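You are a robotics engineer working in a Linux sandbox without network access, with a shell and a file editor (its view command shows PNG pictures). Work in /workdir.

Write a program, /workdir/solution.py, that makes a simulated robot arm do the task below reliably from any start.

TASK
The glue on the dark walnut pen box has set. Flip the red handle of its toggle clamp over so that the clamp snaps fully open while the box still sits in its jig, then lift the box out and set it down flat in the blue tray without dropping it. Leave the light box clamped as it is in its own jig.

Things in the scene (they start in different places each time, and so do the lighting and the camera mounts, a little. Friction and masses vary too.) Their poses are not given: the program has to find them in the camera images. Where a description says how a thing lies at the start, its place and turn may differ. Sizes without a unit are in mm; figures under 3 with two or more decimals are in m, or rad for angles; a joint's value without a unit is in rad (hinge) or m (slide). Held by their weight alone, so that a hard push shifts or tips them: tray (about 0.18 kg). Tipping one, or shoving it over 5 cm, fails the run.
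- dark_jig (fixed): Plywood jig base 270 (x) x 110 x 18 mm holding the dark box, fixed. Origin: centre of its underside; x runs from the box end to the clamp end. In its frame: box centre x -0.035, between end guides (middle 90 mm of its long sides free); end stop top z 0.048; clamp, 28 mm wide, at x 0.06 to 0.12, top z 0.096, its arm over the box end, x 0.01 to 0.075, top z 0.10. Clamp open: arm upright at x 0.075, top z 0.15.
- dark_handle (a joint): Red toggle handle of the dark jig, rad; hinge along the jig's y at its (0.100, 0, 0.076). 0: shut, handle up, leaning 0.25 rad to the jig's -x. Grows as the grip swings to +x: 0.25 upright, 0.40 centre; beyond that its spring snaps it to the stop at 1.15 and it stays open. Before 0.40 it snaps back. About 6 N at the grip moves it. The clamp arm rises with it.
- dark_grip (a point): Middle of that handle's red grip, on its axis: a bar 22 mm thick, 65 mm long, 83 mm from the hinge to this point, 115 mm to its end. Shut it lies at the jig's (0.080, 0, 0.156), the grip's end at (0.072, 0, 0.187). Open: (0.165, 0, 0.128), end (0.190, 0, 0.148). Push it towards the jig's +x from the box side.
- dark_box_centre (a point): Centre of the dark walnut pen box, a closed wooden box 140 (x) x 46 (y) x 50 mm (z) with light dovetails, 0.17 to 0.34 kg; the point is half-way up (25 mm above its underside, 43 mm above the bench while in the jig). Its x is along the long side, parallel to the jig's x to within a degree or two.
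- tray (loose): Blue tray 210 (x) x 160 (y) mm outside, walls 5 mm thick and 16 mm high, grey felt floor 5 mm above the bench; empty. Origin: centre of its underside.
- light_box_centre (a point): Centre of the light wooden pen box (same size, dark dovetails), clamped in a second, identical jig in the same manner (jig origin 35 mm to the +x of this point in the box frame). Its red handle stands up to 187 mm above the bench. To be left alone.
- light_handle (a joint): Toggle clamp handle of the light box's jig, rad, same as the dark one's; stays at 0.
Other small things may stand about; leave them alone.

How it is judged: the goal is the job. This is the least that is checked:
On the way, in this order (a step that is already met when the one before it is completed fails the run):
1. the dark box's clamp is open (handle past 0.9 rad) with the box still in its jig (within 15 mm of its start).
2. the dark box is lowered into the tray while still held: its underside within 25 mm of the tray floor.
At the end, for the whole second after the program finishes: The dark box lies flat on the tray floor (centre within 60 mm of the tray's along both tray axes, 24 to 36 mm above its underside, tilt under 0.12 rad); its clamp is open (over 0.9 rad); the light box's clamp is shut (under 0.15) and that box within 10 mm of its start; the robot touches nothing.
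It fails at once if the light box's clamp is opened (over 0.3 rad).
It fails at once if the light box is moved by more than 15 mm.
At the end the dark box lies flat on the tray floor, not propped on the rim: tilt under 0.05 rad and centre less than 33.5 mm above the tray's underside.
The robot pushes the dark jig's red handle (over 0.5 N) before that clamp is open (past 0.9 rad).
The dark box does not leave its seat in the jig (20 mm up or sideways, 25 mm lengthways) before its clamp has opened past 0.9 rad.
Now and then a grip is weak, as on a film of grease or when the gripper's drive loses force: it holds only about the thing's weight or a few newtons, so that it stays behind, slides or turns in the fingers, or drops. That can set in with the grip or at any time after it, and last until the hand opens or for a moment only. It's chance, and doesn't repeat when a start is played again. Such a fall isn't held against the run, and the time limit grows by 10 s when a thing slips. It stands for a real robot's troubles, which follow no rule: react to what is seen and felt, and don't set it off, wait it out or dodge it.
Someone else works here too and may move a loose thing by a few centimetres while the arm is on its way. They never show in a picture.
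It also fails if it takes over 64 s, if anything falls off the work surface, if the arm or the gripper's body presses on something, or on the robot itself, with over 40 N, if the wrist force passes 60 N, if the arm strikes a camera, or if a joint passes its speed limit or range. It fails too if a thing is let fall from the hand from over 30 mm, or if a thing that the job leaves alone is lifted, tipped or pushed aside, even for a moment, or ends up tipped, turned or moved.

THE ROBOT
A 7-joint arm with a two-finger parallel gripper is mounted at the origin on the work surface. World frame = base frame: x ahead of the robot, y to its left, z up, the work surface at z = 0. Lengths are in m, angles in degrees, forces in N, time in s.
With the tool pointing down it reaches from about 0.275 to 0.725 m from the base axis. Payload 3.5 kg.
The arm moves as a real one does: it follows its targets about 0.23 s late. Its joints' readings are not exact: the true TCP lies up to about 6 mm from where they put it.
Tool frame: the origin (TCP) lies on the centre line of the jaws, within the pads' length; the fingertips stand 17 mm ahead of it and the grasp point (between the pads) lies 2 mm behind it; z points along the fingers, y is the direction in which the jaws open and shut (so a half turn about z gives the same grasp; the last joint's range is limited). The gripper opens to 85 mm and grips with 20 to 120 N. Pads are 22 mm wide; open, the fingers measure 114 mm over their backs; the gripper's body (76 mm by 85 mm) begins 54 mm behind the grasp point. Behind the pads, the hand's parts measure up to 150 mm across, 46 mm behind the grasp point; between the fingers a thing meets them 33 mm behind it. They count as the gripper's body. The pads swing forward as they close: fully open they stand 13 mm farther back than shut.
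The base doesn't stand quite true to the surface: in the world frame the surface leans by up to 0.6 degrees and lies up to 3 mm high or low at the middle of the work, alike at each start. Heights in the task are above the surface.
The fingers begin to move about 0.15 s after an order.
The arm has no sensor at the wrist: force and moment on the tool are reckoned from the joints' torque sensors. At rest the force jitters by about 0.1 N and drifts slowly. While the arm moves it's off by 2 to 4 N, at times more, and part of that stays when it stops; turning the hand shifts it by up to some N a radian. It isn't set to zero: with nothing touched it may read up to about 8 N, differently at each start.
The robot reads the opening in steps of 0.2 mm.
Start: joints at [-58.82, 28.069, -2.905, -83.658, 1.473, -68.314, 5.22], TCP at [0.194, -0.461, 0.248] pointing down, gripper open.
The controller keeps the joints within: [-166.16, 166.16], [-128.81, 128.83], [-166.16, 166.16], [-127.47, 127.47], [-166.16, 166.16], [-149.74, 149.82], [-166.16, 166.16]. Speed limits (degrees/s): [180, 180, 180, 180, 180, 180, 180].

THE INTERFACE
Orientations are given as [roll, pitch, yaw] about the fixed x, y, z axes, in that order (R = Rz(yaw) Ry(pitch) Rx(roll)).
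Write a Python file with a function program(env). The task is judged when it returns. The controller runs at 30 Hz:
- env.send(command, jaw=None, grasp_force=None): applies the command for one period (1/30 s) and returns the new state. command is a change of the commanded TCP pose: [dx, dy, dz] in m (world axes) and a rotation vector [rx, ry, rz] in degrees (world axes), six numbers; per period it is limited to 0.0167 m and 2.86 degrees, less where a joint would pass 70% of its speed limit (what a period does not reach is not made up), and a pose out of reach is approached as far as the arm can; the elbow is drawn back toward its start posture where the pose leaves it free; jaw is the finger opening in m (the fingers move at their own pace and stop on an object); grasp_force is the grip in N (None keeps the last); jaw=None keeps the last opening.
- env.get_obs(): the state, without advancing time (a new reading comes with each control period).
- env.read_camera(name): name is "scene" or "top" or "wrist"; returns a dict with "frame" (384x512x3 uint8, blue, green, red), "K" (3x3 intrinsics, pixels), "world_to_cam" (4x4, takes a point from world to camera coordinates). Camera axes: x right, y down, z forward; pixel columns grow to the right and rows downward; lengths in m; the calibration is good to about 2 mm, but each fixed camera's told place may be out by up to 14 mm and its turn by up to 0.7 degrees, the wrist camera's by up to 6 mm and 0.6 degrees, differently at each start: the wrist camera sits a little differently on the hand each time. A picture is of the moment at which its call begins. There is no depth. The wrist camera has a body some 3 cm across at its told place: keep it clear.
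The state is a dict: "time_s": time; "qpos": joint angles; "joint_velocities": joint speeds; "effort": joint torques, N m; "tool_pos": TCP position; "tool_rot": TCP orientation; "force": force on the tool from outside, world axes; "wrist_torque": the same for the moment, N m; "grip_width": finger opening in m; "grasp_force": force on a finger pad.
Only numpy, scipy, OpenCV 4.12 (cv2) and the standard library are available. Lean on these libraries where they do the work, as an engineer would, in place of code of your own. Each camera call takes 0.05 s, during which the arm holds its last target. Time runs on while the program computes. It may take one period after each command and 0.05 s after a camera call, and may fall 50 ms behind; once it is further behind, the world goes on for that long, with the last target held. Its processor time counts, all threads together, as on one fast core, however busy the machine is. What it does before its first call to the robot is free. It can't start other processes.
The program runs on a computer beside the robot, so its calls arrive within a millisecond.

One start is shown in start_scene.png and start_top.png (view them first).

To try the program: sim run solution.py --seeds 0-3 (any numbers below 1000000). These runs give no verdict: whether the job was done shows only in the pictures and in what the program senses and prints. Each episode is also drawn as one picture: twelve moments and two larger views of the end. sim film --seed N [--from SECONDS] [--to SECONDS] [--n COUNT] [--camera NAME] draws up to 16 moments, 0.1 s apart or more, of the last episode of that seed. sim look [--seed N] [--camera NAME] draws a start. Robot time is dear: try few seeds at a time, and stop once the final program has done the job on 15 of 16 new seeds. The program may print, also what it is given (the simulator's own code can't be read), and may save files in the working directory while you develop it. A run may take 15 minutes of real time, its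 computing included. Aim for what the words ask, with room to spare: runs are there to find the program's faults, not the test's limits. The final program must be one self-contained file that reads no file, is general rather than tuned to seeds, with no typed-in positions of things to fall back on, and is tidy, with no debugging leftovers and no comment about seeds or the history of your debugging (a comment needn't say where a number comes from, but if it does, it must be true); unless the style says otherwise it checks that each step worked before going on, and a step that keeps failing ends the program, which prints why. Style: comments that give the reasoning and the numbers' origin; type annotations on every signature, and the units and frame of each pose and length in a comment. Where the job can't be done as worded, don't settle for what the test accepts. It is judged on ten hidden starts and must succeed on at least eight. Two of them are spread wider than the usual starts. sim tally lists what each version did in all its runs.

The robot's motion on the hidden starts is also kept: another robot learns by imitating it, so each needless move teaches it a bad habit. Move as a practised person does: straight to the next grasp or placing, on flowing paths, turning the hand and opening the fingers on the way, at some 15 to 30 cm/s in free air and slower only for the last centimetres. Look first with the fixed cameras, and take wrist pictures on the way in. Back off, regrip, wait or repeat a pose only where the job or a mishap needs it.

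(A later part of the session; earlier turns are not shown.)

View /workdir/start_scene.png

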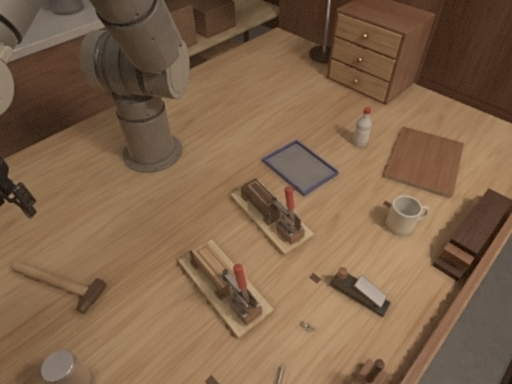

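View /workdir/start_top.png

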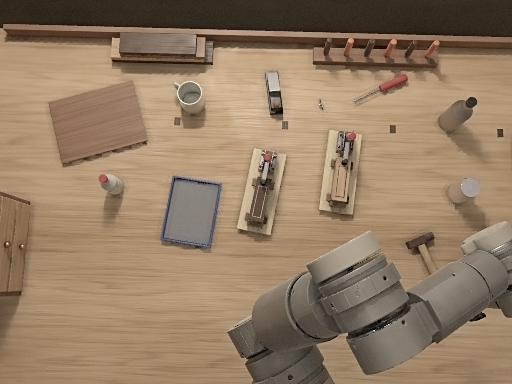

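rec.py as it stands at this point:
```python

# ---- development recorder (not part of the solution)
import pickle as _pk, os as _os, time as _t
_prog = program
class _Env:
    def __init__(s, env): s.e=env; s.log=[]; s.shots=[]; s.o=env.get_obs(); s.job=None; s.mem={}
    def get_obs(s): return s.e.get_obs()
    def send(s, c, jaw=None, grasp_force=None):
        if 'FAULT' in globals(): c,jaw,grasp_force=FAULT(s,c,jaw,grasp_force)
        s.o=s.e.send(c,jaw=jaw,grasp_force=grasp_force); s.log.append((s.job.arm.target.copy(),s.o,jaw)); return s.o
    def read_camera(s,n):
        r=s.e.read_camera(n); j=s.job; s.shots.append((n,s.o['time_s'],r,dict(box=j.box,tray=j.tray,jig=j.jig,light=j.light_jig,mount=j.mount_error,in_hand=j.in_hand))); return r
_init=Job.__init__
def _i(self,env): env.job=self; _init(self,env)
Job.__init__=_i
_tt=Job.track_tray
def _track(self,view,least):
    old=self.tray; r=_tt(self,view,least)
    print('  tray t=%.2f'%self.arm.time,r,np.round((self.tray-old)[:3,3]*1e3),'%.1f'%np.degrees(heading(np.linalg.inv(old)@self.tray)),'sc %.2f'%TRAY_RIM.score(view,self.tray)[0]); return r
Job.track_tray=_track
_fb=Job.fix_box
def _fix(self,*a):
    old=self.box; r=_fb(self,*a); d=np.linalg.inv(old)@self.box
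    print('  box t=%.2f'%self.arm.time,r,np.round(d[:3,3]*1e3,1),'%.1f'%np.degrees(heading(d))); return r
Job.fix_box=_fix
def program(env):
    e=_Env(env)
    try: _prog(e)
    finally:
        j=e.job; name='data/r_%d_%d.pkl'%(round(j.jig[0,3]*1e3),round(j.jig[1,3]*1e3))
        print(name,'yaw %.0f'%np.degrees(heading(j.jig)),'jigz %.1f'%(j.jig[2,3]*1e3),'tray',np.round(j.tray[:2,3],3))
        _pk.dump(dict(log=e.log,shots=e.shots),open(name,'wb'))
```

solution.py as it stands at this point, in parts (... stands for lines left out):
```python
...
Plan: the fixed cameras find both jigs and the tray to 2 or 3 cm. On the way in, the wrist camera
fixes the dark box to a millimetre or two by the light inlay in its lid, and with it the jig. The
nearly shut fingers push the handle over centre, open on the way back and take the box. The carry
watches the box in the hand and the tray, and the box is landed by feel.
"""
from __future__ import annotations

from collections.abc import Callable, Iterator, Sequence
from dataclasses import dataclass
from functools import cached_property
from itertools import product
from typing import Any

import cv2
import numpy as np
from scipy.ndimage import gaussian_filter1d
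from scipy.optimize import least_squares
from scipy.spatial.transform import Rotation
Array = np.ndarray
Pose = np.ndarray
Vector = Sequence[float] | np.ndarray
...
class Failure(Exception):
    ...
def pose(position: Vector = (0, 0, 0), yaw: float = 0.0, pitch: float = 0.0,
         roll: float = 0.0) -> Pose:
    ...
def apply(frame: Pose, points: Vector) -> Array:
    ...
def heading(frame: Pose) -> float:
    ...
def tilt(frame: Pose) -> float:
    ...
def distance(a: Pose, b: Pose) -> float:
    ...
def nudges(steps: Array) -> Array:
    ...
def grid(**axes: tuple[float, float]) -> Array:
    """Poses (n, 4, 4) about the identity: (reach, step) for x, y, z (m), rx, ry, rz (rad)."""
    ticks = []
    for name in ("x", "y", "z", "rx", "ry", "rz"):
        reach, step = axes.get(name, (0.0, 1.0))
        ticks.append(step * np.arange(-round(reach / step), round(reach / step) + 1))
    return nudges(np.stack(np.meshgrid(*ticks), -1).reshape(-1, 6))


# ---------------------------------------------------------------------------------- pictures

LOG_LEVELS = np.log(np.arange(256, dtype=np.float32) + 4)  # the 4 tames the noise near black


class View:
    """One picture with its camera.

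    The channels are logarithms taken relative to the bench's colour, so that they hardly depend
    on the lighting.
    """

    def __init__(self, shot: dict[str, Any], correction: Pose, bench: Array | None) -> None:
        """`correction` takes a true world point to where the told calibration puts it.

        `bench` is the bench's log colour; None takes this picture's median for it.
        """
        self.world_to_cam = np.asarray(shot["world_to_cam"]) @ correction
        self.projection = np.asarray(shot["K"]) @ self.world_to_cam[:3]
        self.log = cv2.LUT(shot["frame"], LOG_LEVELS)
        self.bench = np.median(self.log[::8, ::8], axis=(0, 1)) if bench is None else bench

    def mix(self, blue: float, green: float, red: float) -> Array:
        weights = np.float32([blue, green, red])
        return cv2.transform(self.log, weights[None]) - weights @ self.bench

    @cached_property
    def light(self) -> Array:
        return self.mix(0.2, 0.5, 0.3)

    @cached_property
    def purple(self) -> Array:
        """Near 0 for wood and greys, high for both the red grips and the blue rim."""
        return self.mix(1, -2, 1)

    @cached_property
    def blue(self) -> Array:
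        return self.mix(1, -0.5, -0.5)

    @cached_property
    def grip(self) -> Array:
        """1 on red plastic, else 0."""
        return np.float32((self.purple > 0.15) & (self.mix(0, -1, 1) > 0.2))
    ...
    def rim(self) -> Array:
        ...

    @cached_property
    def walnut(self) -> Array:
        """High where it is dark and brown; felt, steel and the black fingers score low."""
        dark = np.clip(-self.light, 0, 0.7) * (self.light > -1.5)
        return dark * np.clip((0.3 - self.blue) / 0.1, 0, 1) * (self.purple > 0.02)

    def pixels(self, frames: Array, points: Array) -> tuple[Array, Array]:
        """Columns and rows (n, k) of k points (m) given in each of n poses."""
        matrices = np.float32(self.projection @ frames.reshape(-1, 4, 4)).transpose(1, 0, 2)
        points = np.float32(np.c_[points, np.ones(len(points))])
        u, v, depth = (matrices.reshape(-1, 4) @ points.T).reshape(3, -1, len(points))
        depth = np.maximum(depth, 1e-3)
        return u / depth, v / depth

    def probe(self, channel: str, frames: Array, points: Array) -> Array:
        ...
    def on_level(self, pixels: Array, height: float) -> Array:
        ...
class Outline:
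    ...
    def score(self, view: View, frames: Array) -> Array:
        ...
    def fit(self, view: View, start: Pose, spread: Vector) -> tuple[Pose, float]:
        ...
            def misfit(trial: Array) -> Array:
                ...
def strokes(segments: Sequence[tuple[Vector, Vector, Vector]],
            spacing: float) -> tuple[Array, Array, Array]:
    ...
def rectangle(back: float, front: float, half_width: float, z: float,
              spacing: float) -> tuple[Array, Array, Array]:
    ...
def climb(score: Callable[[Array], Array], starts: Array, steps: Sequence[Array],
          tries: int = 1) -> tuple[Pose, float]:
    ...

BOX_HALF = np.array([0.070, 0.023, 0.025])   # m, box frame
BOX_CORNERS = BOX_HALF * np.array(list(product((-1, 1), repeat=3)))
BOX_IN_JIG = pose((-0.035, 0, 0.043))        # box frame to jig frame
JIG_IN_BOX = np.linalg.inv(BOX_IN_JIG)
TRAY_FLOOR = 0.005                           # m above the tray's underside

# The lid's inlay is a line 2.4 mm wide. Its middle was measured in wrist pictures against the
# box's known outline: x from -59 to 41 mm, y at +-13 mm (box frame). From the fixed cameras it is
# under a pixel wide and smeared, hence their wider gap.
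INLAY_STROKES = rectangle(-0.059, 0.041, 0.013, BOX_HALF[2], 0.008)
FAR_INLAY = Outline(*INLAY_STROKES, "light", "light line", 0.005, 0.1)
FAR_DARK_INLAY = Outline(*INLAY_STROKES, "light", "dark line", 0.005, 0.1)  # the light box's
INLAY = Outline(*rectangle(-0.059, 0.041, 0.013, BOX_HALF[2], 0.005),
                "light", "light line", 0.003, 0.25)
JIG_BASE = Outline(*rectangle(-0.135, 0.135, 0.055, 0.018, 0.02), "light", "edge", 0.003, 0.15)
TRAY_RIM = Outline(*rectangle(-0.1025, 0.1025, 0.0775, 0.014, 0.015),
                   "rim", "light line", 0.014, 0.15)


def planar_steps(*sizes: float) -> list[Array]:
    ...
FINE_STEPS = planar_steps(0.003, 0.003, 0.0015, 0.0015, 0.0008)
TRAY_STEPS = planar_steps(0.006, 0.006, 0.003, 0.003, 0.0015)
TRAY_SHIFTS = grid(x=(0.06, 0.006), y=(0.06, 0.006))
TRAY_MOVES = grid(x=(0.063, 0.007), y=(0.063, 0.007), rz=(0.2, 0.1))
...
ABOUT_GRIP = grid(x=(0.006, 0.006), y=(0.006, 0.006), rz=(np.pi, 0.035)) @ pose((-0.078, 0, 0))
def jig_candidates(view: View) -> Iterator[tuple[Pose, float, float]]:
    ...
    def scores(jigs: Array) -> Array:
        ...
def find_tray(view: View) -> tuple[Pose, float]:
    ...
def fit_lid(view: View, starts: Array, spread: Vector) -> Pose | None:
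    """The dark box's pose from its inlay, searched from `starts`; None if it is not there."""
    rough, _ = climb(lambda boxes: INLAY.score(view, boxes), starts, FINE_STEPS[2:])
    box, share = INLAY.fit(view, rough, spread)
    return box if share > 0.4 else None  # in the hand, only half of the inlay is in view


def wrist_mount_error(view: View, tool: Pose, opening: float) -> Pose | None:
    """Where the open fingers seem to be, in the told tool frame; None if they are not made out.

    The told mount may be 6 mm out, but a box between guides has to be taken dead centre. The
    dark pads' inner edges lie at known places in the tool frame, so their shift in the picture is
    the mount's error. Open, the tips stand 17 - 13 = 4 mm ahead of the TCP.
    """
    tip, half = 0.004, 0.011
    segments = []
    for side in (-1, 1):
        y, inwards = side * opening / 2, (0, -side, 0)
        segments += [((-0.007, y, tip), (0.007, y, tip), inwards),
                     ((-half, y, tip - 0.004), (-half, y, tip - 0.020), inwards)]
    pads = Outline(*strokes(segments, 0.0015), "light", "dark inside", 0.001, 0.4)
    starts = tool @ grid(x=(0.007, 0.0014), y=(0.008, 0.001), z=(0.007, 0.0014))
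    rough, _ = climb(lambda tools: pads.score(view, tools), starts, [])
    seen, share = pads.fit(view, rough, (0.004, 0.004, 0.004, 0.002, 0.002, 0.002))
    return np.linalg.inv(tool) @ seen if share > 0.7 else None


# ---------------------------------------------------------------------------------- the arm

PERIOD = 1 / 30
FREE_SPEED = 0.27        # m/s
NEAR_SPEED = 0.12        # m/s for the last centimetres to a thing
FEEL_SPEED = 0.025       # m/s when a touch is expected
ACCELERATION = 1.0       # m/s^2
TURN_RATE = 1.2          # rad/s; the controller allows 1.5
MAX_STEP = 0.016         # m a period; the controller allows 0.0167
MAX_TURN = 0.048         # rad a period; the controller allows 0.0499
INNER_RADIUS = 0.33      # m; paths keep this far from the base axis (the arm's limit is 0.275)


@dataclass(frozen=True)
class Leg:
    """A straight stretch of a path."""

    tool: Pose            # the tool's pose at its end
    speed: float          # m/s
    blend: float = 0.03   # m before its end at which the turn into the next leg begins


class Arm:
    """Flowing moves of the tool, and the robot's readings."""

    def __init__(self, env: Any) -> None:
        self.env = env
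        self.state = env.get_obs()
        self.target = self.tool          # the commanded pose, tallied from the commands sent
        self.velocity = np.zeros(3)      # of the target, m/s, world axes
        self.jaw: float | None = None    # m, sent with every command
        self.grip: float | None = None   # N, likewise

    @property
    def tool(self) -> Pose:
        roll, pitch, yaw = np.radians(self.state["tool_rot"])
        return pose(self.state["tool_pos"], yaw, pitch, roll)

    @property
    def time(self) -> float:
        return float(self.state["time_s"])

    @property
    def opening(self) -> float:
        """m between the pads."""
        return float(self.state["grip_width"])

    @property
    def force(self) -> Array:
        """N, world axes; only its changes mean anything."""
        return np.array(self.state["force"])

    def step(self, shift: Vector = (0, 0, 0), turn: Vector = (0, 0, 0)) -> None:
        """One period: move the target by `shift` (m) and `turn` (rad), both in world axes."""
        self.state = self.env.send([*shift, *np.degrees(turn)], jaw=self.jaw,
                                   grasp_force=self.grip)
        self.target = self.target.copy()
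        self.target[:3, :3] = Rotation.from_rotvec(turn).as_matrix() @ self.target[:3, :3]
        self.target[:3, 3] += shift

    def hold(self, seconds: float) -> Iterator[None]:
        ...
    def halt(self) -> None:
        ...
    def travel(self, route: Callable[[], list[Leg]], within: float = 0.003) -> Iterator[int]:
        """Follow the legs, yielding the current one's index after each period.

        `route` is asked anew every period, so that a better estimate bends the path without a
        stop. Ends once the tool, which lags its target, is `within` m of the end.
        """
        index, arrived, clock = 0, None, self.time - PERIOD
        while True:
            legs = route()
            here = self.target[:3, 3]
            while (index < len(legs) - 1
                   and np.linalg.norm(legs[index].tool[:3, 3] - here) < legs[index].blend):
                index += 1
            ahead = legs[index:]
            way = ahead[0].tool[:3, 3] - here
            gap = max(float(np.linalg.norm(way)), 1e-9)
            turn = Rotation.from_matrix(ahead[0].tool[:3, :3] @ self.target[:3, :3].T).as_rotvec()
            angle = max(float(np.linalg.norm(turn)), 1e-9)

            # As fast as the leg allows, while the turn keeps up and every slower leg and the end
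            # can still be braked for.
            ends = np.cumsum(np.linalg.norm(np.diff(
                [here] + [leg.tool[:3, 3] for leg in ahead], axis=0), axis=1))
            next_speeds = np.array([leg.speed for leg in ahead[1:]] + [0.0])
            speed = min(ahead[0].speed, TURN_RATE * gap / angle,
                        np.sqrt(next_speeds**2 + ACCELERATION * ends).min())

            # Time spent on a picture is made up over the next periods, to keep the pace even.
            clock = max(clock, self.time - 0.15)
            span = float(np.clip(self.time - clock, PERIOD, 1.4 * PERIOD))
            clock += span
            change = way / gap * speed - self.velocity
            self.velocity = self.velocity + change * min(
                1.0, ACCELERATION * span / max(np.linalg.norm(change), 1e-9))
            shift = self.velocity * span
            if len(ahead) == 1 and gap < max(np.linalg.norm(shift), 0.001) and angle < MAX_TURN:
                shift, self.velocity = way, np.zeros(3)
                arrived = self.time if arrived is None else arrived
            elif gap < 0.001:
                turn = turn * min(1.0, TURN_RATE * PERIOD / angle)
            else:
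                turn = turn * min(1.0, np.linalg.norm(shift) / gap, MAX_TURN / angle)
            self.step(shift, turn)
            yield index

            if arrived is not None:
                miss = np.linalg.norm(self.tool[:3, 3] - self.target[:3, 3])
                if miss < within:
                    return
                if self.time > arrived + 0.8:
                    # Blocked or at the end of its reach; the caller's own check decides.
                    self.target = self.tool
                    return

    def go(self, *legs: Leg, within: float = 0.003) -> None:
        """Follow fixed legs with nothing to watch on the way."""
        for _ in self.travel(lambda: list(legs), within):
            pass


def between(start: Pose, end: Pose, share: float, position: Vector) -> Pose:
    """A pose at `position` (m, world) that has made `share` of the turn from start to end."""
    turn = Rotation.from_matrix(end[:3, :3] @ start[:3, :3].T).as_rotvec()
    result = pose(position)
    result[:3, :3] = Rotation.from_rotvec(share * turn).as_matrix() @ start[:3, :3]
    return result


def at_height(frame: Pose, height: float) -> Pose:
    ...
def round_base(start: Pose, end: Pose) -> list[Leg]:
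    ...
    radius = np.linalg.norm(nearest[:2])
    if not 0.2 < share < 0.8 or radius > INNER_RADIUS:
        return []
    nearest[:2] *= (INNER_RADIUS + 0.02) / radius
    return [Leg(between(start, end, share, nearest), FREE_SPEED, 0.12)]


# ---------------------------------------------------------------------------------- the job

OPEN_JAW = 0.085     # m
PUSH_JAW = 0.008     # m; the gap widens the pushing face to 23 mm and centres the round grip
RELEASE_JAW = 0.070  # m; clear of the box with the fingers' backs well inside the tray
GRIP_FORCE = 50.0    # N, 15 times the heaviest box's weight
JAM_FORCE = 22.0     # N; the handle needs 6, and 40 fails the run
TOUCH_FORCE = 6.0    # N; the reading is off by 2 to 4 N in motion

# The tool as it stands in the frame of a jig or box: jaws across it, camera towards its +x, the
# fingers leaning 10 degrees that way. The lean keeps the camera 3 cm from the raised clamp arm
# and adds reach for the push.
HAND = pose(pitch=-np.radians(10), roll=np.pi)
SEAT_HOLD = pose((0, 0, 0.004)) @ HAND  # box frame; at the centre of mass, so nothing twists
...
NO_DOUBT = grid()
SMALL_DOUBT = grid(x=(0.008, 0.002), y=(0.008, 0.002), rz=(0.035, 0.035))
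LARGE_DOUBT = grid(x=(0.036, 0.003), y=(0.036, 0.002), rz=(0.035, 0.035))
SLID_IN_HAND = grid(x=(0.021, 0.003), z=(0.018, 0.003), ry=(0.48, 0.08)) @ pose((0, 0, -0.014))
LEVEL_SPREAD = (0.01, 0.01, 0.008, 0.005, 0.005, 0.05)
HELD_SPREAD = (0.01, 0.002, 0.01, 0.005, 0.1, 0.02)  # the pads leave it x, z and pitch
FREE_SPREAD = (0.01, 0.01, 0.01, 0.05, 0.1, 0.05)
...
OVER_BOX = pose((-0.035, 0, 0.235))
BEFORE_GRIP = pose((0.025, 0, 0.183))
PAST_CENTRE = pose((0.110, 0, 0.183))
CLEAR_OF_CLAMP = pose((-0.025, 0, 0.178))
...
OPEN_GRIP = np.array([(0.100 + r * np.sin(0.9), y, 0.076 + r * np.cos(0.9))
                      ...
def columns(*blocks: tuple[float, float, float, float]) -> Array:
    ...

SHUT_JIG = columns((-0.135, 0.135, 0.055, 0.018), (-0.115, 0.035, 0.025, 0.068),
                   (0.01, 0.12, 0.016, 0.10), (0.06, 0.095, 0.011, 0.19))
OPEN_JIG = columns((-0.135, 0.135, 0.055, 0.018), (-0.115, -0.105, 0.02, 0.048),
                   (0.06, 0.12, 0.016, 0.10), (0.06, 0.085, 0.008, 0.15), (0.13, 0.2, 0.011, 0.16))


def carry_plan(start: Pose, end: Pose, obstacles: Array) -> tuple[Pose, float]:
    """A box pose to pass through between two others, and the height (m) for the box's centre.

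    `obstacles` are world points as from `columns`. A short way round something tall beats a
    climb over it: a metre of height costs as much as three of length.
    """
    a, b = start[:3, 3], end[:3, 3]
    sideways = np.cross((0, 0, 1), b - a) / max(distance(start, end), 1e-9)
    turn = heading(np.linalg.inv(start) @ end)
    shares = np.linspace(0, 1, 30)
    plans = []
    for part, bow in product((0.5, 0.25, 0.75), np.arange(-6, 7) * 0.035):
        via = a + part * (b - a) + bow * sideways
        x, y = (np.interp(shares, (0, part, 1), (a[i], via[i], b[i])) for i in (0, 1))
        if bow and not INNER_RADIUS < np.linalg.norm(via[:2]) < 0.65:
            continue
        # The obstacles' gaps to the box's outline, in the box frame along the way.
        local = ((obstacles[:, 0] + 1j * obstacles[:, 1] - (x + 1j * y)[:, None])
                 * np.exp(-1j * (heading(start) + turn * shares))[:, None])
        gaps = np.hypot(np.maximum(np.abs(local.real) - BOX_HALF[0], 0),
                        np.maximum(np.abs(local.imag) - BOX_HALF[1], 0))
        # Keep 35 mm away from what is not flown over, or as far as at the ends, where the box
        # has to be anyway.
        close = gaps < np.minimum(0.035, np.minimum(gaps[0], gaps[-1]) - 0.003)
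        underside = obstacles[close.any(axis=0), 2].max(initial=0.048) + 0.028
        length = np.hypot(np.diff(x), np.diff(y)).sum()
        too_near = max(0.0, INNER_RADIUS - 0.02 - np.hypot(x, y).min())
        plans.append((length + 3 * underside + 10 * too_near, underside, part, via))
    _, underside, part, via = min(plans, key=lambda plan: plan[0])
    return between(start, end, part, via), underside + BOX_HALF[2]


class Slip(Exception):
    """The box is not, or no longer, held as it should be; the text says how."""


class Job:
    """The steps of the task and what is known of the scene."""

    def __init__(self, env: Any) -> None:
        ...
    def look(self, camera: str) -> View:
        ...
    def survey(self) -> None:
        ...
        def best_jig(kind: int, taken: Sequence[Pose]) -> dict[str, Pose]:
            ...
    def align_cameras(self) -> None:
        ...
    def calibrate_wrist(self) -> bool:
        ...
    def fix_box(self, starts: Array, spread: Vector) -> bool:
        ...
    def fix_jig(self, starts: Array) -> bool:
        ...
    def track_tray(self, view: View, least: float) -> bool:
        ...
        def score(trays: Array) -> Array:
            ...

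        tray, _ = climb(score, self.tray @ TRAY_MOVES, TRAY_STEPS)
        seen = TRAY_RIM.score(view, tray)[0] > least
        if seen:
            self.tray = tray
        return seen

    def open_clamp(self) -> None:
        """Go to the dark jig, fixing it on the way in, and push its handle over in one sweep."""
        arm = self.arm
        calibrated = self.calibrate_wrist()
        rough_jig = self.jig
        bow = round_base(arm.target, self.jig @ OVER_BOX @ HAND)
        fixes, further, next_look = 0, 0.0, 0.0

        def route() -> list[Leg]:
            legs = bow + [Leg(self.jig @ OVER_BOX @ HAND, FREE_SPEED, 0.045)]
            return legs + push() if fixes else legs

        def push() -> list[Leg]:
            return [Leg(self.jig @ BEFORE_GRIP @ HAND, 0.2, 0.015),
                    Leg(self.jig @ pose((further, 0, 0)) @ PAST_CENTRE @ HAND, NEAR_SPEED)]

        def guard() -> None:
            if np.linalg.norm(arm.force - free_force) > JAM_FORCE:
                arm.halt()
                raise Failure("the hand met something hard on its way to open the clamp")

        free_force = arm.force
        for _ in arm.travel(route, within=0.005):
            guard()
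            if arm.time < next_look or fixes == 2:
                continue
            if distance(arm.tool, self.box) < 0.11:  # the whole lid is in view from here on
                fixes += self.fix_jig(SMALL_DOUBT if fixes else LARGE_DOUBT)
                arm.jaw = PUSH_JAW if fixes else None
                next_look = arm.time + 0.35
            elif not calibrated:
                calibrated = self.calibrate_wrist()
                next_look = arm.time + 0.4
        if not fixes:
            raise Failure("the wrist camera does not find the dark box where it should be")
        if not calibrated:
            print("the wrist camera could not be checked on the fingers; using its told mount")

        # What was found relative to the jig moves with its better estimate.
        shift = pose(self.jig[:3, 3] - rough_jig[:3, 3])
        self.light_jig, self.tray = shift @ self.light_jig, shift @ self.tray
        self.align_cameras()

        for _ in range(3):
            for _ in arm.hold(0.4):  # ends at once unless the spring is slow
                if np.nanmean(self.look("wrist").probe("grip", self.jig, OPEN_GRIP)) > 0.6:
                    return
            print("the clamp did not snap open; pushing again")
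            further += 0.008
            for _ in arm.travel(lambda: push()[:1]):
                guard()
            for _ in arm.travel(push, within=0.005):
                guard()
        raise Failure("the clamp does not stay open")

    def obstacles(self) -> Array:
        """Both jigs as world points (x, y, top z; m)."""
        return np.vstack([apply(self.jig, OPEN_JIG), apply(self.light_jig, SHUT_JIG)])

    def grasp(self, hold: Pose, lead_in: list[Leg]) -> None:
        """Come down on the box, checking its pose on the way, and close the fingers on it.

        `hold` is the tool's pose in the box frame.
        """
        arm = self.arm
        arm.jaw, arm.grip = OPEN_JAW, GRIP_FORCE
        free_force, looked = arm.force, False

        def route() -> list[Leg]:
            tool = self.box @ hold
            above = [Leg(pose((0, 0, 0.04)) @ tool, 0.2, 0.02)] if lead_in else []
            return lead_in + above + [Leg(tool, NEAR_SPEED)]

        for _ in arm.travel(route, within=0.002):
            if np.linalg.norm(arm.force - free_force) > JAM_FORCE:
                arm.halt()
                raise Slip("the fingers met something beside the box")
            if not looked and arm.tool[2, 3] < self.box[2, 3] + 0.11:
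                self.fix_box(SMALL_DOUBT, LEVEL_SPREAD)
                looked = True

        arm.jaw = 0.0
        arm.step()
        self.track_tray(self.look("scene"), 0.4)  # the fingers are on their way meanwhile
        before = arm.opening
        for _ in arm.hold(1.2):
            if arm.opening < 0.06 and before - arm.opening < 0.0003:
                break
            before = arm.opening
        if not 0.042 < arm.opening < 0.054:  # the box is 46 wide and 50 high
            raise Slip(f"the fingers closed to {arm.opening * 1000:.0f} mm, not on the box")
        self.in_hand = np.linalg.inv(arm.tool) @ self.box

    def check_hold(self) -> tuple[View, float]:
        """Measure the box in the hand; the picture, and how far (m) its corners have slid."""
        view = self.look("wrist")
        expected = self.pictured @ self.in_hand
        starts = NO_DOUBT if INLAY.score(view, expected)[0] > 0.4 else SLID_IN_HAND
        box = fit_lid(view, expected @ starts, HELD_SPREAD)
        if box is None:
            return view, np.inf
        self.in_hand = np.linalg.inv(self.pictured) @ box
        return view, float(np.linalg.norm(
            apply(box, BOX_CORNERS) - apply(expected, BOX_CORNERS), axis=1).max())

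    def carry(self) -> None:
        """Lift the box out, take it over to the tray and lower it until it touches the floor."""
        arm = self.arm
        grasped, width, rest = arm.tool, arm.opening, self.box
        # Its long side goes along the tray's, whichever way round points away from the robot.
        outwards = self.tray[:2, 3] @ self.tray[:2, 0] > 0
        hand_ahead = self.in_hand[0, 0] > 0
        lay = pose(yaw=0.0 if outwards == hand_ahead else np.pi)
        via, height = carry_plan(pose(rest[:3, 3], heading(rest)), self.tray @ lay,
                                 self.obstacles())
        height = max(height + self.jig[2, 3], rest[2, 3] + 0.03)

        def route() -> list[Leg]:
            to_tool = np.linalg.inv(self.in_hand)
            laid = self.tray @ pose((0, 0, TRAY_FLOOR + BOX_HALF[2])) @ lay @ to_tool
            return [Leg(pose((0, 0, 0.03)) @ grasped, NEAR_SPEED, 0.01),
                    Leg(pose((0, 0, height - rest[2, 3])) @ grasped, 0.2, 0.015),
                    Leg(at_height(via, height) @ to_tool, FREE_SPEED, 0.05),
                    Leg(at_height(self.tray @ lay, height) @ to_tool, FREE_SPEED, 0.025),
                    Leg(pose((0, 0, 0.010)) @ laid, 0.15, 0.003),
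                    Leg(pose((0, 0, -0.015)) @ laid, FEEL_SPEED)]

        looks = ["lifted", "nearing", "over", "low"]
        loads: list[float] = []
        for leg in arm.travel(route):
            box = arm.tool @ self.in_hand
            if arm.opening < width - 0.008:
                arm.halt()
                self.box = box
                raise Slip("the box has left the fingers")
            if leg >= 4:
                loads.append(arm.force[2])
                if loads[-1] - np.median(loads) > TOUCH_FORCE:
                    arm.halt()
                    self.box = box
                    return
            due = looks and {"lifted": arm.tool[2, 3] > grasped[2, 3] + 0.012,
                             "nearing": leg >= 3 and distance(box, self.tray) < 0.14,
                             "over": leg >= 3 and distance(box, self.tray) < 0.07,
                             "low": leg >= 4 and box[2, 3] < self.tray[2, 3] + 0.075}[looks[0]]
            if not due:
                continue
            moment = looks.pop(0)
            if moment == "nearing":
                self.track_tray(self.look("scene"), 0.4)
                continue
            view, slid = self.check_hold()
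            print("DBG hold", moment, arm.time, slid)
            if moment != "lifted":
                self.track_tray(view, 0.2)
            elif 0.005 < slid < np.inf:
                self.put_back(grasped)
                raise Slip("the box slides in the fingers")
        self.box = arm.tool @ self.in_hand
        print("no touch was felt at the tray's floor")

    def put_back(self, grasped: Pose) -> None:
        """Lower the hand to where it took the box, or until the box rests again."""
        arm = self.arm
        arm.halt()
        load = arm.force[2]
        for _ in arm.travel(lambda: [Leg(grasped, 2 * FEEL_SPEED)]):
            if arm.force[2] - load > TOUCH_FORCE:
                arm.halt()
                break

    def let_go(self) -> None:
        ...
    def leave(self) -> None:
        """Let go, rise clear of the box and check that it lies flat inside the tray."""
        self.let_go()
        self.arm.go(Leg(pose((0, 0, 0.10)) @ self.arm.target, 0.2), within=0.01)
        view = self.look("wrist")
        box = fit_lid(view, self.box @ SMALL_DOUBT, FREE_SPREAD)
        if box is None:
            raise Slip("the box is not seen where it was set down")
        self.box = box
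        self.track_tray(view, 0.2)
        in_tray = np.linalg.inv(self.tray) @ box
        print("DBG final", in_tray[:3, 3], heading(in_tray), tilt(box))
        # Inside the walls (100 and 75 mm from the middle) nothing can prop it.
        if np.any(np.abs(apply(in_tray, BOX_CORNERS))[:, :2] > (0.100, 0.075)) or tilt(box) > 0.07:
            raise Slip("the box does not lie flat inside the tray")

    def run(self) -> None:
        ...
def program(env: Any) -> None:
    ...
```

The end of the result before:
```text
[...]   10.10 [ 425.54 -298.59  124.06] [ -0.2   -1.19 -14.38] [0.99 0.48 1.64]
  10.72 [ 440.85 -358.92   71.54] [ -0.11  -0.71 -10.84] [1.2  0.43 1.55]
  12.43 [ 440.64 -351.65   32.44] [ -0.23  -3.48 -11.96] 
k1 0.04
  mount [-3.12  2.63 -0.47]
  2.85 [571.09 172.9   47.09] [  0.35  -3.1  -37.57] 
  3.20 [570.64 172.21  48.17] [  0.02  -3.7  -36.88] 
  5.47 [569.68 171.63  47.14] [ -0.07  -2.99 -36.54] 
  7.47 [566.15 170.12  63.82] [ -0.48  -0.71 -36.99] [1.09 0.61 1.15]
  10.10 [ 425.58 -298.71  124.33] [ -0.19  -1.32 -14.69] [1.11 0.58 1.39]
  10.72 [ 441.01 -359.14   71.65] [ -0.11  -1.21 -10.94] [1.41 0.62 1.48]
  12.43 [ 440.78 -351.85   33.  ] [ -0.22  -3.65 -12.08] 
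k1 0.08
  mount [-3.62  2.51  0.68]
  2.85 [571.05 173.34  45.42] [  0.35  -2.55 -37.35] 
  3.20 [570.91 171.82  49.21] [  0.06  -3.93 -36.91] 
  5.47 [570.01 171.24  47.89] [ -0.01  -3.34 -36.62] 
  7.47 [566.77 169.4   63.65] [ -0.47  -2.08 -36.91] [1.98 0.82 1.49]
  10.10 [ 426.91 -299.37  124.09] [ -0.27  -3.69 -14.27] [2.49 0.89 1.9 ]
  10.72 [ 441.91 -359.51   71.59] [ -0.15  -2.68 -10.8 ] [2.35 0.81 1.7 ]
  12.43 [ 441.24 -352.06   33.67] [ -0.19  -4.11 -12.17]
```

```bash
cd /workdir; cat > t8.py <<'E'
import solution as S
from solution import *
import pickle,sys
np.set_printoptions(precision=1,suppress=True,linewidth=170)
d=pickle.load(open(sys.argv[1],'rb')); W=[s for s in d['shots'] if s[0]=='wrist']
o=d['log'][0][1]; r=np.radians(o['tool_rot']); M=W[0][2]['world_to_cam']@pose(o['tool_pos'],r[2],r[1],r[0])
for hw,b0,b1 in ((.013,-.059,.041),(.0132,-.059,.041),(.0128,-.059,.041),(.013,-.0585,.0405),(.013,-.058,.040)):
  S.INLAY=Outline(*rectangle(b0,b1,hw,.025,.005),"light", "light line", 0.003, 0.25)
  print(hw,b1-b0)
  for n,t,sh,st in W[1:]:
    T=np.linalg.inv(sh['world_to_cam'])@M
    v=View(sh,T@st['mount']@np.linalg.inv(T),None)
    held=7<t<11.5
    B=T@st['in_hand'] if held else st['box']
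    b=fit_lid(v,B@(SMALL_DOUBT if t>3 else LARGE_DOUBT),(.01,.01,.01,.01,.2,.05))
    if b is None: continue
    b,sh_=S.INLAY.fit(v,b,(.01,.01,.01,.01,.2,.05))
    print('  %.2f'%t,b[:3,3]*1e3,Rotation.from_matrix(b[:3,:3]).as_euler('xyz',True),((np.linalg.inv(T)@b)[:3,3]*1e3) if held else '','%.2f'%sh_)
E
python3 t8.py data/r_597_153.pkl
```

```text
0.013 0.1
  2.85 [571.4 172.6  48. ] [  0.7  -3.7 -37.8]  0.98
  3.20 [570.6 172.5  46.9] [  0.1  -3.5 -36.9]  1.00
  5.47 [569.6 171.9  46.6] [ -0.2  -2.6 -36.5]  1.00
  7.47 [566.1 170.4  63.9] [ -0.5  -0.1 -36.8] [0.9 0.4 1.1] 0.54
  10.10 [ 425.5 -298.5  124.2] [ -0.2  -1.1 -14.4] [1.  0.4 1.5] 0.56
  10.72 [ 440.9 -359.    71.5] [ -0.1  -0.8 -10.8] [1.2 0.5 1.6] 0.56
  12.43 [ 440.6 -351.7   32.5] [ -0.4  -3.4 -12. ]  1.00
0.0132 0.1
  2.85 [570.8 174.3  44. ] [  0.5  -1.5 -37.2]  0.98
  3.20 [569.3 173.5  42.9] [  0.1  -1.  -36.9]  1.00
  5.47 [568.4 172.4  43.6] [  0.1  -0.6 -36.7]  1.00
  7.47 [565.7 170.2  61.9] [ -0.5  -0.2 -36.8] [0.4 0.8 2.9] 0.56
  10.10 [ 425.2 -298.9  122.3] [ -0.2  -1.2 -14.4] [0.5 0.9 3.3] 0.56
  10.72 [ 440.4 -359.2   69.7] [ -0.1  -0.5 -10.9] [0.4 0.8 3.3] 0.56
  12.43 [ 439.3 -351.7   29.4] [ -0.1  -1.6 -12.2]  1.00
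0.0128 0.1
  2.85 [571.9 170.8  52.1] [  0.9  -5.5 -38.4]  0.96
  3.20 [571.8 171.6  51.2] [  0.1  -5.8 -36.9]  1.00
  5.47 [571.  171.4  50. ] [ -0.2  -4.7 -36.2]  1.00
  7.47 [566.3 170.9  65.7] [ -0.4   0.7 -37.2] [ 1.  -0.1 -0.8] 0.56
  10.10 [ 425.5 -298.2  125.9] [ -0.2  -0.4 -14.5] [ 1.2  0.1 -0.2] 0.56
  10.72 [ 441.4 -358.7   73. ] [ -0.1  -1.3 -10.6] [1.9 0.1 0.2] 0.56
  12.43 [ 441.8 -351.6   35.3] [ -0.5  -5.1 -11.9]  1.00
0.013 0.099
  2.85 [571.2 172.4  48.8] [  0.6  -2.5 -37.5]  0.98
  3.20 [570.4 172.6  47.3] [  0.   -2.1 -36.9]  1.00
  5.47 [569.6 172.   47. ] [ -0.   -1.5 -36.6]  1.00
  7.47 [566.1 170.4  63.6] [ -0.5   0.7 -37. ] [0.9 0.5 1.3] 0.54
  10.10 [ 426.  -298.7  124.1] [ -0.2  -1.  -14.4] [1.4 0.5 1.7] 0.56
  10.72 [ 441.3 -359.    71.5] [ -0.1  -0.9 -10.8] [1.7 0.5 1.7] 0.56
  12.43 [ 440.5 -351.6   32.5] [ -0.2  -2.2 -12.1]  1.00
0.013 0.098
  2.85 [570.8 172.7  48.5] [  0.4  -0.6 -36.9]  0.98
  3.20 [570.  173.   47.3] [  0.   -0.1 -36.8]  1.00
  5.47 [569.3 172.2  46.9] [  0.    0.  -36.8]  1.00
  7.47 [566.9 169.8  63.7] [ -0.5  -0.2 -36.8] [1.8 0.4 1.4] 0.56
  10.10 [ 426.6 -298.9  123.9] [ -0.2  -1.4 -14.4] [2.1 0.5 2. ] 0.58
  10.72 [ 442.  -359.2   71.1] [ -0.1  -1.3 -10.6] [2.3 0.5 2.2] 0.58
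  12.43 [ 440.2 -351.5   32.5] [ -0.1  -0.8 -12.3]  1.00
```

```bash
cd /workdir; python3 - <<'E'
s=open('solution.py').read()
def rep(a,b,n=1):
    global s
    assert a in s,a
    s=s.replace(a,b) if n==0 else s.replace(a,b,n)
def cut(a,b,new):
    global s
    i=s.index(a); j=s.index(b,i) if b else len(s); s=s[:i]+new+s[j:]
rep('rectangle(-0.059, 0.041, 0.013, BOX_HALF[2], 0.008)','rectangle(*INLAY_SIZE, BOX_HALF[2], 0.008)')
rep('''INLAY = Outline(*rectangle(-0.059, 0.041, 0.013, BOX_HALF[2], 0.005),
                "light", "light line", 0.003, 0.25)''','''INLAY = Outline(*rectangle(*INLAY_SIZE, BOX_HALF[2], 0.005), "light", "light line", 0.003, 0.25)''')
cut("# The lid's inlay is","INLAY_STROKES",'''# The lid's inlay is a line 2.4 mm wide. Its middle, as measured in wrist pictures, runs from
# x = -58 to 40 mm and along y = +-13 mm (box frame). From the fixed cameras it is under a pixel
# wide and smeared, hence their wider gap.
INLAY_SIZE = (-0.058, 0.040, 0.013)
INLAY_CENTRE = pose((-0.009, 0, BOX_HALF[2]))  # box frame
''')
cut('''    @cached_property
    def walnut''','    def pixels','''    @cached_property
    def stripes(self) -> Array:
        """High within 6 pixels of a thin light line on a dark ground."""
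        ground = cv2.morphologyEx(self.light, cv2.MORPH_OPEN, np.ones((7, 7), np.uint8))
        lines = np.clip(self.light - ground - 0.2, 0, 0.3) * ((ground < -0.2) & (self.light > -0.7))
        return cv2.dilate(lines, cv2.getStructuringElement(cv2.MORPH_ELLIPSE, (13, 13)))

''')
rep('''def wrist_mount_error''','''def find_fallen_box(view: View, near: Vector) -> Pose | None:
    """The dark box, lid up but perhaps propped, within 0.16 m of the point `near` (m, world)."""
    # Rough places for the inlay's centre, taken to be at the height of a box on the bench.
    inlays = (pose((near[0], near[1], 0.055))
              @ grid(x=(0.16, 0.008), y=(0.16, 0.008), rz=(np.pi / 2, 0.12)))
    to_box = np.linalg.inv(INLAY_CENTRE)
    scores = np.nan_to_num(view.probe("stripes", inlays @ to_box, FAR_INLAY.points)).mean(axis=1)
    eye = np.linalg.inv(view.world_to_cam)[:3, 3]
    wobble = grid(x=(0.012, 0.003), y=(0.008, 0.002), rz=(0.09, 0.03))
    fits = []
    for _ in range(3):
        inlay = inlays[scores.argmax()]
        scores[np.linalg.norm(inlays[:, :3, 3] - inlay[:3, 3], axis=1) < 0.03] = 0
        # It may lie higher up along the same ray, on a rim or a jig, and slope either way.
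        for share, pitch in product((0.0, 0.1, 0.2), (0.0, -0.3, 0.3)):
            starts = pose(share * (eye - inlay[:3, 3])) @ inlay @ pose(pitch=pitch) @ wobble @ to_box
            box, _ = climb(lambda boxes: INLAY.score(view, boxes), starts, [])
            box, _ = INLAY.fit(view, box, (0.02, 0.02, 0.03, 0.05, 0.2, 0.1))
            fits.append((INLAY.score(view, box)[0] - 0.1 * tilt(box), box))
    score, box = max(fits, key=lambda fit: fit[0])
    if score < 0.55:
        return None
    # The inlay looks the same both ways round, but the lid reaches 30 mm beyond its front end
    # and only 12 mm beyond the other.
    both = np.array([box, box @ INLAY_CENTRE @ pose(yaw=np.pi) @ to_box])
    patch = np.array(list(product((-0.004, 0, 0.004), (-0.015, -0.005, 0.005, 0.015), [0.025])))
    unlike = sum(np.abs(np.median(view.probe(channel, both, patch + (0.061, 0, 0)), axis=1)
                        - np.median(view.probe(channel, box, patch * (8, 0.5, 1)))) * weight
                 for channel, weight in (("light", 1), ("blue", 3)))
    return both[np.nan_to_num(unlike, nan=0.3).argmin()]


def wrist_mount_error''')
rep('from collections.abc','from collections import deque\nfrom collections.abc')
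rep('''        self.grip: float | None = None   # N, likewise
''','''        self.grip: float | None = None   # N, likewise
        self.forces = deque([self.state["force"]], maxlen=21)  # the last 0.7 s
''')
cut('''    def force(self)''','    def step','''    def felt(self) -> Array:
        """Force (N, world axes) that has just come on; the reading's slow drift cancels."""
        return self.forces[-1] - np.median(self.forces, axis=0)

''')
rep('''        self.target = self.target.copy()
''','''        self.forces.append(self.state["force"])
        self.target = self.target.copy()
''')
rep("yielding the current one's index after each period","yielding after each period how many are left after the current one")
rep("            yield index\n","            yield len(ahead) - 1\n")
cut("def between(","# ---------------------------------------------------------------------------------- the job",'''def curve(start: Pose, pull: Vector, end: Pose, shares: Array) -> Array:
    """Poses (n, 4, 4) at `shares` of the way along a parabola drawn towards `pull` (m, world)."""
    s = shares[:, None]
    turn = Rotation.from_matrix(end[:3, :3] @ start[:3, :3].T).as_rotvec()
    result = np.tile(np.eye(4), (len(shares), 1, 1))
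    result[:, :3, :3] = Rotation.from_rotvec(s * turn).as_matrix() @ start[:3, :3]
    result[:, :3, 3] = (1 - s) ** 2 * start[:3, 3] + 2 * s * (1 - s) * pull + s**2 * end[:3, 3]
    return result


def waypoints(start: Pose, pull: Vector, end: Pose) -> Array:
    """Poses about 5 cm apart along that parabola, its ends left out."""
    return curve(start, pull, end, np.linspace(0, 1, 2 + int(distance(start, end) / 0.05)))[1:-1]


def at_height(frame: Pose, height: float) -> Pose:
    """The same pose with its origin at z = height (m, world)."""
    return pose((0, 0, height - frame[2, 3])) @ frame


def round_base(start: Pose, end: Pose) -> list[Leg]:
    """Legs towards `end`, bowed outwards just enough to stay clear of the robot's base."""
    middle = (start[:3, 3] + end[:3, 3]) / 2
    outwards = middle * (1, 1, 0) / np.linalg.norm(middle[:2])
    least = min(INNER_RADIUS, np.linalg.norm(end[:2, 3]) - 0.005)
    for bow in np.arange(0, 0.4, 0.02):
        way = waypoints(start, middle + bow * outwards, end)
        if np.all(np.linalg.norm(way[:, :2, 3], axis=1) > least):
            break
    return [Leg(tool, FREE_SPEED, 0.06) for tool in way]


''')
cut("def carry_plan","class Slip",'''# The hand as balls (x, y, z, radius; m, tool frame): open fingers, knuckles, body, camera, wrist.
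HAND_BALLS = np.array([(0, 0.047, 0, 0.012), (0, -0.047, 0, 0.012), (0, 0.052, -0.055, 0.023),
                       (0, -0.052, -0.055, 0.023), (0, 0, -0.095, 0.05),
                       (0.08, -0.022, -0.125, 0.025), (0, 0, -0.2, 0.06)])


def carry_plan(start: Pose, end: Pose, obstacles: Array) -> tuple[Array, float]:
    """The point (m, world) that bows the box's way from start to end, and its centre's height.

    `obstacles` are world points (x, y, top z). A short way round something tall beats a climb
    over it: a centimetre of height costs as much as three of length.
    """
    a, b = start[:3, 3], end[:3, 3]
    sideways = np.cross((0, 0, 1), b - a) / max(distance(start, end), 1e-9)
    tops = obstacles[:, 2]
    half_widths = np.where(tops > 0.11, 0.075, BOX_HALF[1])  # the hand's, for what reaches it
    plans = []
    for part, bow in product((0.5, 0.15, 0.85), np.arange(-8, 9) * 0.05):
        pull = a + part * (b - a) + bow * sideways
        boxes = curve(start, pull, end, np.linspace(0, 1, 30))
        # Each obstacle's gap to the outline of box and hand, all along the way.
        local = np.abs((obstacles[:, :2] - boxes[:, None, :2, 3]) @ boxes[:, :2, :2])
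        gaps = np.hypot(np.maximum(local[..., 0] - BOX_HALF[0], 0),
                        np.maximum(local[..., 1] - half_widths, 0))
        # Keep 35 mm from what is not flown over, or as far as at the ends, where the box has
        # to be anyway. The low things that it starts between are always flown over.
        over = (gaps < np.minimum(0.035, np.minimum(gaps[0], gaps[-1]) - 0.003)).any(axis=0)
        over |= (gaps[0] < 0.035) & (tops < a[2] + BOX_HALF[2])
        height = tops[over].max(initial=end[2, 3] + 0.016) + 0.028 + BOX_HALF[2]
        radii = np.linalg.norm(boxes[:, :2, 3], axis=1)
        strays = max(0.0, INNER_RADIUS - radii.min()) + max(0.0, radii.max() - OUTER_RADIUS)
        length = np.linalg.norm(np.diff(boxes[:, :2, 3], axis=0), axis=1).sum()
        plans.append((length + 3 * height + 10 * strays + 0.01 * abs(part - 0.5), pull, height))
    _, pull, height = min(plans, key=lambda plan: plan[0])
    return pull, max(height, a[2] + 0.03)


def choose_hold(box: Pose, obstacles: Array) -> Pose:
    """The tool's pose (box frame) for taking a fallen box with the hand clear of the jigs."""
    holds = []
    for yaw, shift, lean in product((0.0, np.pi), (0.0, -0.025, 0.025), (0.0, -0.25, 0.25)):
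        # 12 mm above the centre keeps the fingertips above a rim or a jig's base.
        hold = pose((shift, 0, 0.012), yaw, lean) @ HAND
        tool = box @ hold
        facing = tool[:2, 0] @ tool[:2, 3] / np.linalg.norm(tool[:2, 3])
        if facing < -0.75:  # the last joint cannot turn the camera right back to the base
            continue
        away = apply(tool, HAND_BALLS[:, :3])[:, None] - obstacles
        away[..., 2] = np.maximum(away[..., 2], 0)
        room = (np.linalg.norm(away, axis=2) - HAND_BALLS[:, 3:]).min()
        holds.append((min(room, 0.012) + 0.002 * facing - 0.15 * abs(shift) - 0.01 * abs(lean),
                      room, hold))
    _, room, hold = max(holds, key=lambda entry: entry[0])
    if room < -0.005:
        raise Failure("the box has fallen where the hand cannot get at it")
    return hold


''')
rep('''INNER_RADIUS = 0.33      # m; paths keep this far from the base axis (the arm's limit is 0.275)
''','''INNER_RADIUS = 0.33      # m; paths keep this far from the base axis (the arm's limit is 0.275)
OUTER_RADIUS = 0.66      # m; and within this, short of the tools at the back of the bench
''')
rep("GRIP_FORCE = 50.0    # N, 15 times","GRIP_FORCE = 40.0    # N, 12 times")
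rep("JAM_FORCE = 22.0 ","JAM_FORCE = 25.0 ")
cut('''        def guard() -> None:''','''            if arm.time < next_look''','''        for _ in arm.travel(route, within=0.005):
            self.guard()
''')
rep("                guard()","                self.guard()",0)
rep('''    def open_clamp(self)''','''    def guard(self) -> None:
        """Stop for good if the hand or the box runs into something."""
        if np.linalg.norm(self.arm.felt) > JAM_FORCE:
            self.arm.halt()
            raise Failure("the hand ran into something hard")

    def open_clamp(self)''')
cut("    def grasp(self","    def check_hold",'''    def grasp(self, hold: Pose, lead_in: list[Leg]) -> None:
        """Come down on the box, checking its pose on the way, and close the fingers on it.

        `hold` is the tool's pose in the box frame. With no `lead_in` the fingers are round the
        box already.
        """
        arm = self.arm
        arm.grip = GRIP_FORCE
        looked = not lead_in
        if lead_in:
            arm.jaw = OPEN_JAW

        def route() -> list[Leg]:
            above = [Leg(self.box @ pose((0, 0, 0.04)) @ hold, 0.2, 0.02)] if lead_in else []
            return lead_in + above + [Leg(self.box @ hold, NEAR_SPEED)]

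        # The fingers need 0.4 s to reach the box, time enough for the last millimetres.
        for left in arm.travel(route, within=0.008):
            if np.linalg.norm(arm.felt) > JAM_FORCE / 2:
                arm.halt()
                raise Slip("the fingers met something beside the box")
            if not looked and left < 2 and arm.tool[2, 3] < self.box[2, 3] + 0.11:
                self.fix_box(SMALL_DOUBT, LEVEL_SPREAD)
                looked = True

        arm.jaw = 0.0
        arm.step()
        self.track_tray(self.look("scene"), 0.4)  # the fingers are on their way meanwhile
        before = np.inf
        for _ in arm.hold(1.2):
            if arm.opening < 0.052 and before - arm.opening < 0.001:
                break
            before = arm.opening
        if abs(arm.opening - 2 * BOX_HALF[1]) > 0.005:
            raise Slip(f"the fingers closed to {arm.opening * 1000:.0f} mm, not on the box")
        self.in_hand = np.linalg.inv(arm.tool) @ self.box

''')
cut("    def carry(self)","    def put_back",'''    def carry(self) -> None:
        """Lift the box out, take it over to the tray and lower it until it touches the floor."""
        arm = self.arm
        grasped, width, rest = arm.tool, arm.opening, self.box
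        # Its long side goes along the tray's, whichever way round is the lesser turn, unless
        # that would point the camera back at the base, beyond the last joint's range.
        lay = pose(yaw=0.0 if rest[:2, 0] @ self.tray[:2, 0] > 0 else np.pi)
        camera_side = (self.tray @ lay @ np.linalg.inv(self.in_hand))[:2, 0]
        if camera_side @ self.tray[:2, 3] < -0.6 * np.linalg.norm(self.tray[:2, 3]):
            lay = lay @ pose(yaw=np.pi)
        level = pose(rest[:3, 3], heading(rest))
        pull, height = carry_plan(level, self.tray @ lay, self.obstacles())
        way = [at_height(box, height) for box in waypoints(level, pull, self.tray @ lay)]

        def route() -> list[Leg]:
            # Everything after the lift is a path for the box, however it sits in the hand.
            to_tool = np.linalg.inv(self.in_hand)
            laid = self.tray @ pose((0, 0, TRAY_FLOOR + BOX_HALF[2])) @ lay @ to_tool
            return [Leg(pose((0, 0, 0.025)) @ grasped, NEAR_SPEED, 0.008),
                    Leg(pose((0, 0, height - rest[2, 3])) @ grasped, 0.18, 0.02),
                    *(Leg(box @ to_tool, FREE_SPEED, 0.055) for box in way),
                    Leg(at_height(self.tray @ lay, height) @ to_tool, FREE_SPEED, 0.035),
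                    Leg(pose((0, 0, 0.010)) @ laid, 0.14, 0.003),
                    Leg(pose((0, 0, -0.015)) @ laid, FEEL_SPEED)]

        moments = deque(["lifted", "nearing", "over", "low"])  # for pictures
        for left in arm.travel(route):
            self.box = arm.tool @ self.in_hand
            if arm.opening < width - 0.008:
                raise Slip("the box has left the fingers")
            if left < 2 and arm.felt[2] > TOUCH_FORCE:
                arm.halt()
                return
            if not moments or moments[0] != "lifted":
                self.guard()
            to_go = distance(self.box, self.tray)
            due = {"lifted": arm.tool[2, 3] > grasped[2, 3] + 0.012,
                   "nearing": to_go < 0.17,
                   "over": to_go < 0.08,
                   "low": left < 2 and self.box[2, 3] < self.tray[2, 3] + 0.075}
            if not moments or not due[moments[0]]:
                continue
            moment = moments.popleft()
            if moment == "nearing":
                self.track_tray(self.look("scene"), 0.4)
                continue
            view, slid = self.check_hold()
            if moment != "lifted":
                self.track_tray(view, 0.2)
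            elif 0.005 < slid < np.inf:
                self.put_back(grasped)
                self.box = rest
                raise Slip("the box slides in the fingers")
        print("no touch was felt at the tray's floor")

''')
cut("        load = arm.force[2]","                arm.halt()",'''        for _ in arm.travel(lambda: [Leg(grasped, 2 * FEEL_SPEED)]):
            if arm.felt[2] > TOUCH_FORCE:
''')
cut('''        print("DBG final"''',None,'''        # Inside the walls, 100 and 75 mm from the middle, nothing can prop it.
        if np.any(np.abs(apply(in_tray, BOX_CORNERS))[:, :2] > (0.100, 0.075)) or tilt(box) > 0.1:
            raise Slip("the box does not lie flat inside the tray")

    def recover(self, hold: Pose) -> tuple[Pose, list[Leg]]:
        """After a mishap: find the box again and say how to take it (as for `grasp`)."""
        arm = self.arm
        if arm.opening > 2 * BOX_HALF[1] - 0.005 and arm.jaw == 0.0:
            self.let_go()
            there = np.linalg.norm((self.box @ hold - arm.tool)[:3, 3]) < 0.02
            if there and self.fix_box(SMALL_DOUBT, LEVEL_SPREAD):
                return hold, []
        arm.jaw = OPEN_JAW

        # Look from above the handles. The picture's clear part is centred 4 cm ahead of the TCP.
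        spot, yaw = self.box[:3, 3], heading(arm.target)
        for ahead, aside in ((0, 0), (-0.12, 0), (0.05, 0.15), (0.05, -0.15)):
            near = pose((spot[0], spot[1], 0), yaw) @ pose((ahead, aside, 0))
            lookout = near @ OVER_BOX @ HAND
            arm.go(Leg(at_height(arm.target, lookout[2, 3]), FREE_SPEED, 0.04),
                   Leg(lookout, FREE_SPEED), within=0.01)
            view = self.look("wrist")
            box = find_fallen_box(view, near[:3, 3])
            if box is not None:
                break
        else:
            raise Failure("the box is not to be seen lid up; it may have rolled over")
        self.box = box
        self.track_tray(self.look("scene"), 0.4)
        hold = choose_hold(box, self.obstacles())
        return hold, [Leg(at_height(box @ hold, lookout[2, 3] - 0.015), FREE_SPEED, 0.025)]

    def run(self) -> None:
        self.survey()
        self.open_clamp()
        hold, lead_in = SEAT_HOLD, [Leg(self.jig @ CLEAR_OF_CLAMP @ HAND, FREE_SPEED, 0.035)]
        for tries_left in range(4, -1, -1):
            try:
                self.grasp(hold, lead_in)
                self.carry()
                self.leave()
                return
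            except Slip as slip:
                if not tries_left:
                    raise Failure(f"five tries have failed; in the last, {slip}") from slip
                print(f"{slip}; taking it again")
                hold, lead_in = self.recover(hold)


def program(env: Any) -> None:
    try:
        Job(env).run()
        print("done: the clamp is open and the dark box lies in the tray")
    except Failure as failure:
        print(f"stopped: {failure}")
''')
open('solution.py','w').write(s)
r=open('rec.py').read()
r=r.replace('''def program(env):''','''_ch=Job.check_hold
def _chk(self):
    v,sl=_ch(self); b=self.pictured@self.in_hand
    print('  hold t=%.2f slid %.1f'%(self.arm.time,sl*1e3),np.round(self.in_hand[:3,3]*1e3,1),'tilt %.1f'%np.degrees(tilt(b)),'gf %.0f'%self.arm.state['grasp_force']); return v,sl
Job.check_hold=_chk
_lg=Job.let_go
def _let(self):
    print('  let go t=%.2f z above expected %.1f'%(self.arm.time,((self.arm.tool@self.in_hand)[2,3]-self.tray[2,3]-.03)*1e3)); _lg(self)
Job.let_go=_let
def program(env):''').replace("        _pk.dump","        it=np.linalg.inv(j.tray)@j.box; print('  final',np.round(it[:3,3]*1e3,1),'yaw %.1f tilt %.1f'%(np.degrees(heading(it)),np.degrees(tilt(j.box))))\n        _pk.dump")
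open('rec.py','w').write(r)
E
cat > t9.py <<'E'
from solution import *
import pickle,time
np.set_printoptions(precision=1,suppress=True,linewidth=170)
d=pickle.load(open('data/r_597_153.pkl','rb')); W=[s for s in d['shots'] if s[0]=='wrist']
b0=View(W[0][2],np.eye(4),None).bench
for i in (1,2,3,4,8):
    n,t,sh,st=W[i]; t0=time.time(); b=find_fallen_box(View(sh,np.eye(4),b0),st['box'][:3,3]+(.05,.03,0))
    print(t,None if b is None else (b[:3,3]*1e3,np.degrees([heading(b),tilt(b)])),st['box'][:3,3]*1e3,time.time()-t0)
class E:
    def __init__(s,d): s.d=d
    def get_obs(s): return s.d['obs']
    def read_camera(s,n): return s.d[n]
for k in range(12):
    j=Job(E(pickle.load(open(f'data/start_{k}.pkl','rb')))); t0=time.time(); j.survey(); t1=time.time()
    pull,h=carry_plan(j.box,j.tray@pose(yaw=0 if j.tray[0,0]>0 else np.pi),j.obstacles())
    print(k,[(x[:2,3]*1e3,round(np.degrees(heading(x)))) for x in(j.jig,j.light_jig,j.tray)],pull[:2]*1e3,'%.3f'%h,'%.2f %.3f'%(t1-t0,time.time()-t1))
E
python3 t9.py
```

```text
Traceback (most recent call last):
  File "/workdir/t9.py", line 7, in <module>
    n,t,sh,st=W[i]; t0=time.time(); b=find_fallen_box(View(sh,np.eye(4),b0),st['box'][:3,3]+(.05,.03,0))
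                                      ~~~~~~~~~~~~~~~^^^^^^^^^^^^^^^^^^^^^^^^^^^^^^^^^^^^^^^^^^^^^^^^^^^
  File "/workdir/solution.py", line 346, in find_fallen_box
    scores = np.nan_to_num(view.probe("stripes", inlays @ to_box, FAR_INLAY.points)).mean(axis=1)
                           ~~~~~~~~~~^^^^^^^^^^^^^^^^^^^^^^^^^^^^^^^^^^^^^^^^^^^^^^
  File "/workdir/solution.py", line 152, in probe
    return cv2.remap(getattr(self, channel), *self.pixels(frames, points), cv2.INTER_LINEAR,
           ~~~~~~~~~^^^^^^^^^^^^^^^^^^^^^^^^^^^^^^^^^^^^^^^^^^^^^^^^^^^^^^^^^^^^^^^^^^^^^^^^
cv2.error: OpenCV(4.12.0) /io/opencv/modules/imgproc/src/imgwarp.cpp:1713: error: (-215:Assertion failed) dst.cols < SHRT_MAX && dst.rows < SHRT_MAX && src.cols < SHRT_MAX && src.rows < SHRT_MAX in function 'remap'
```

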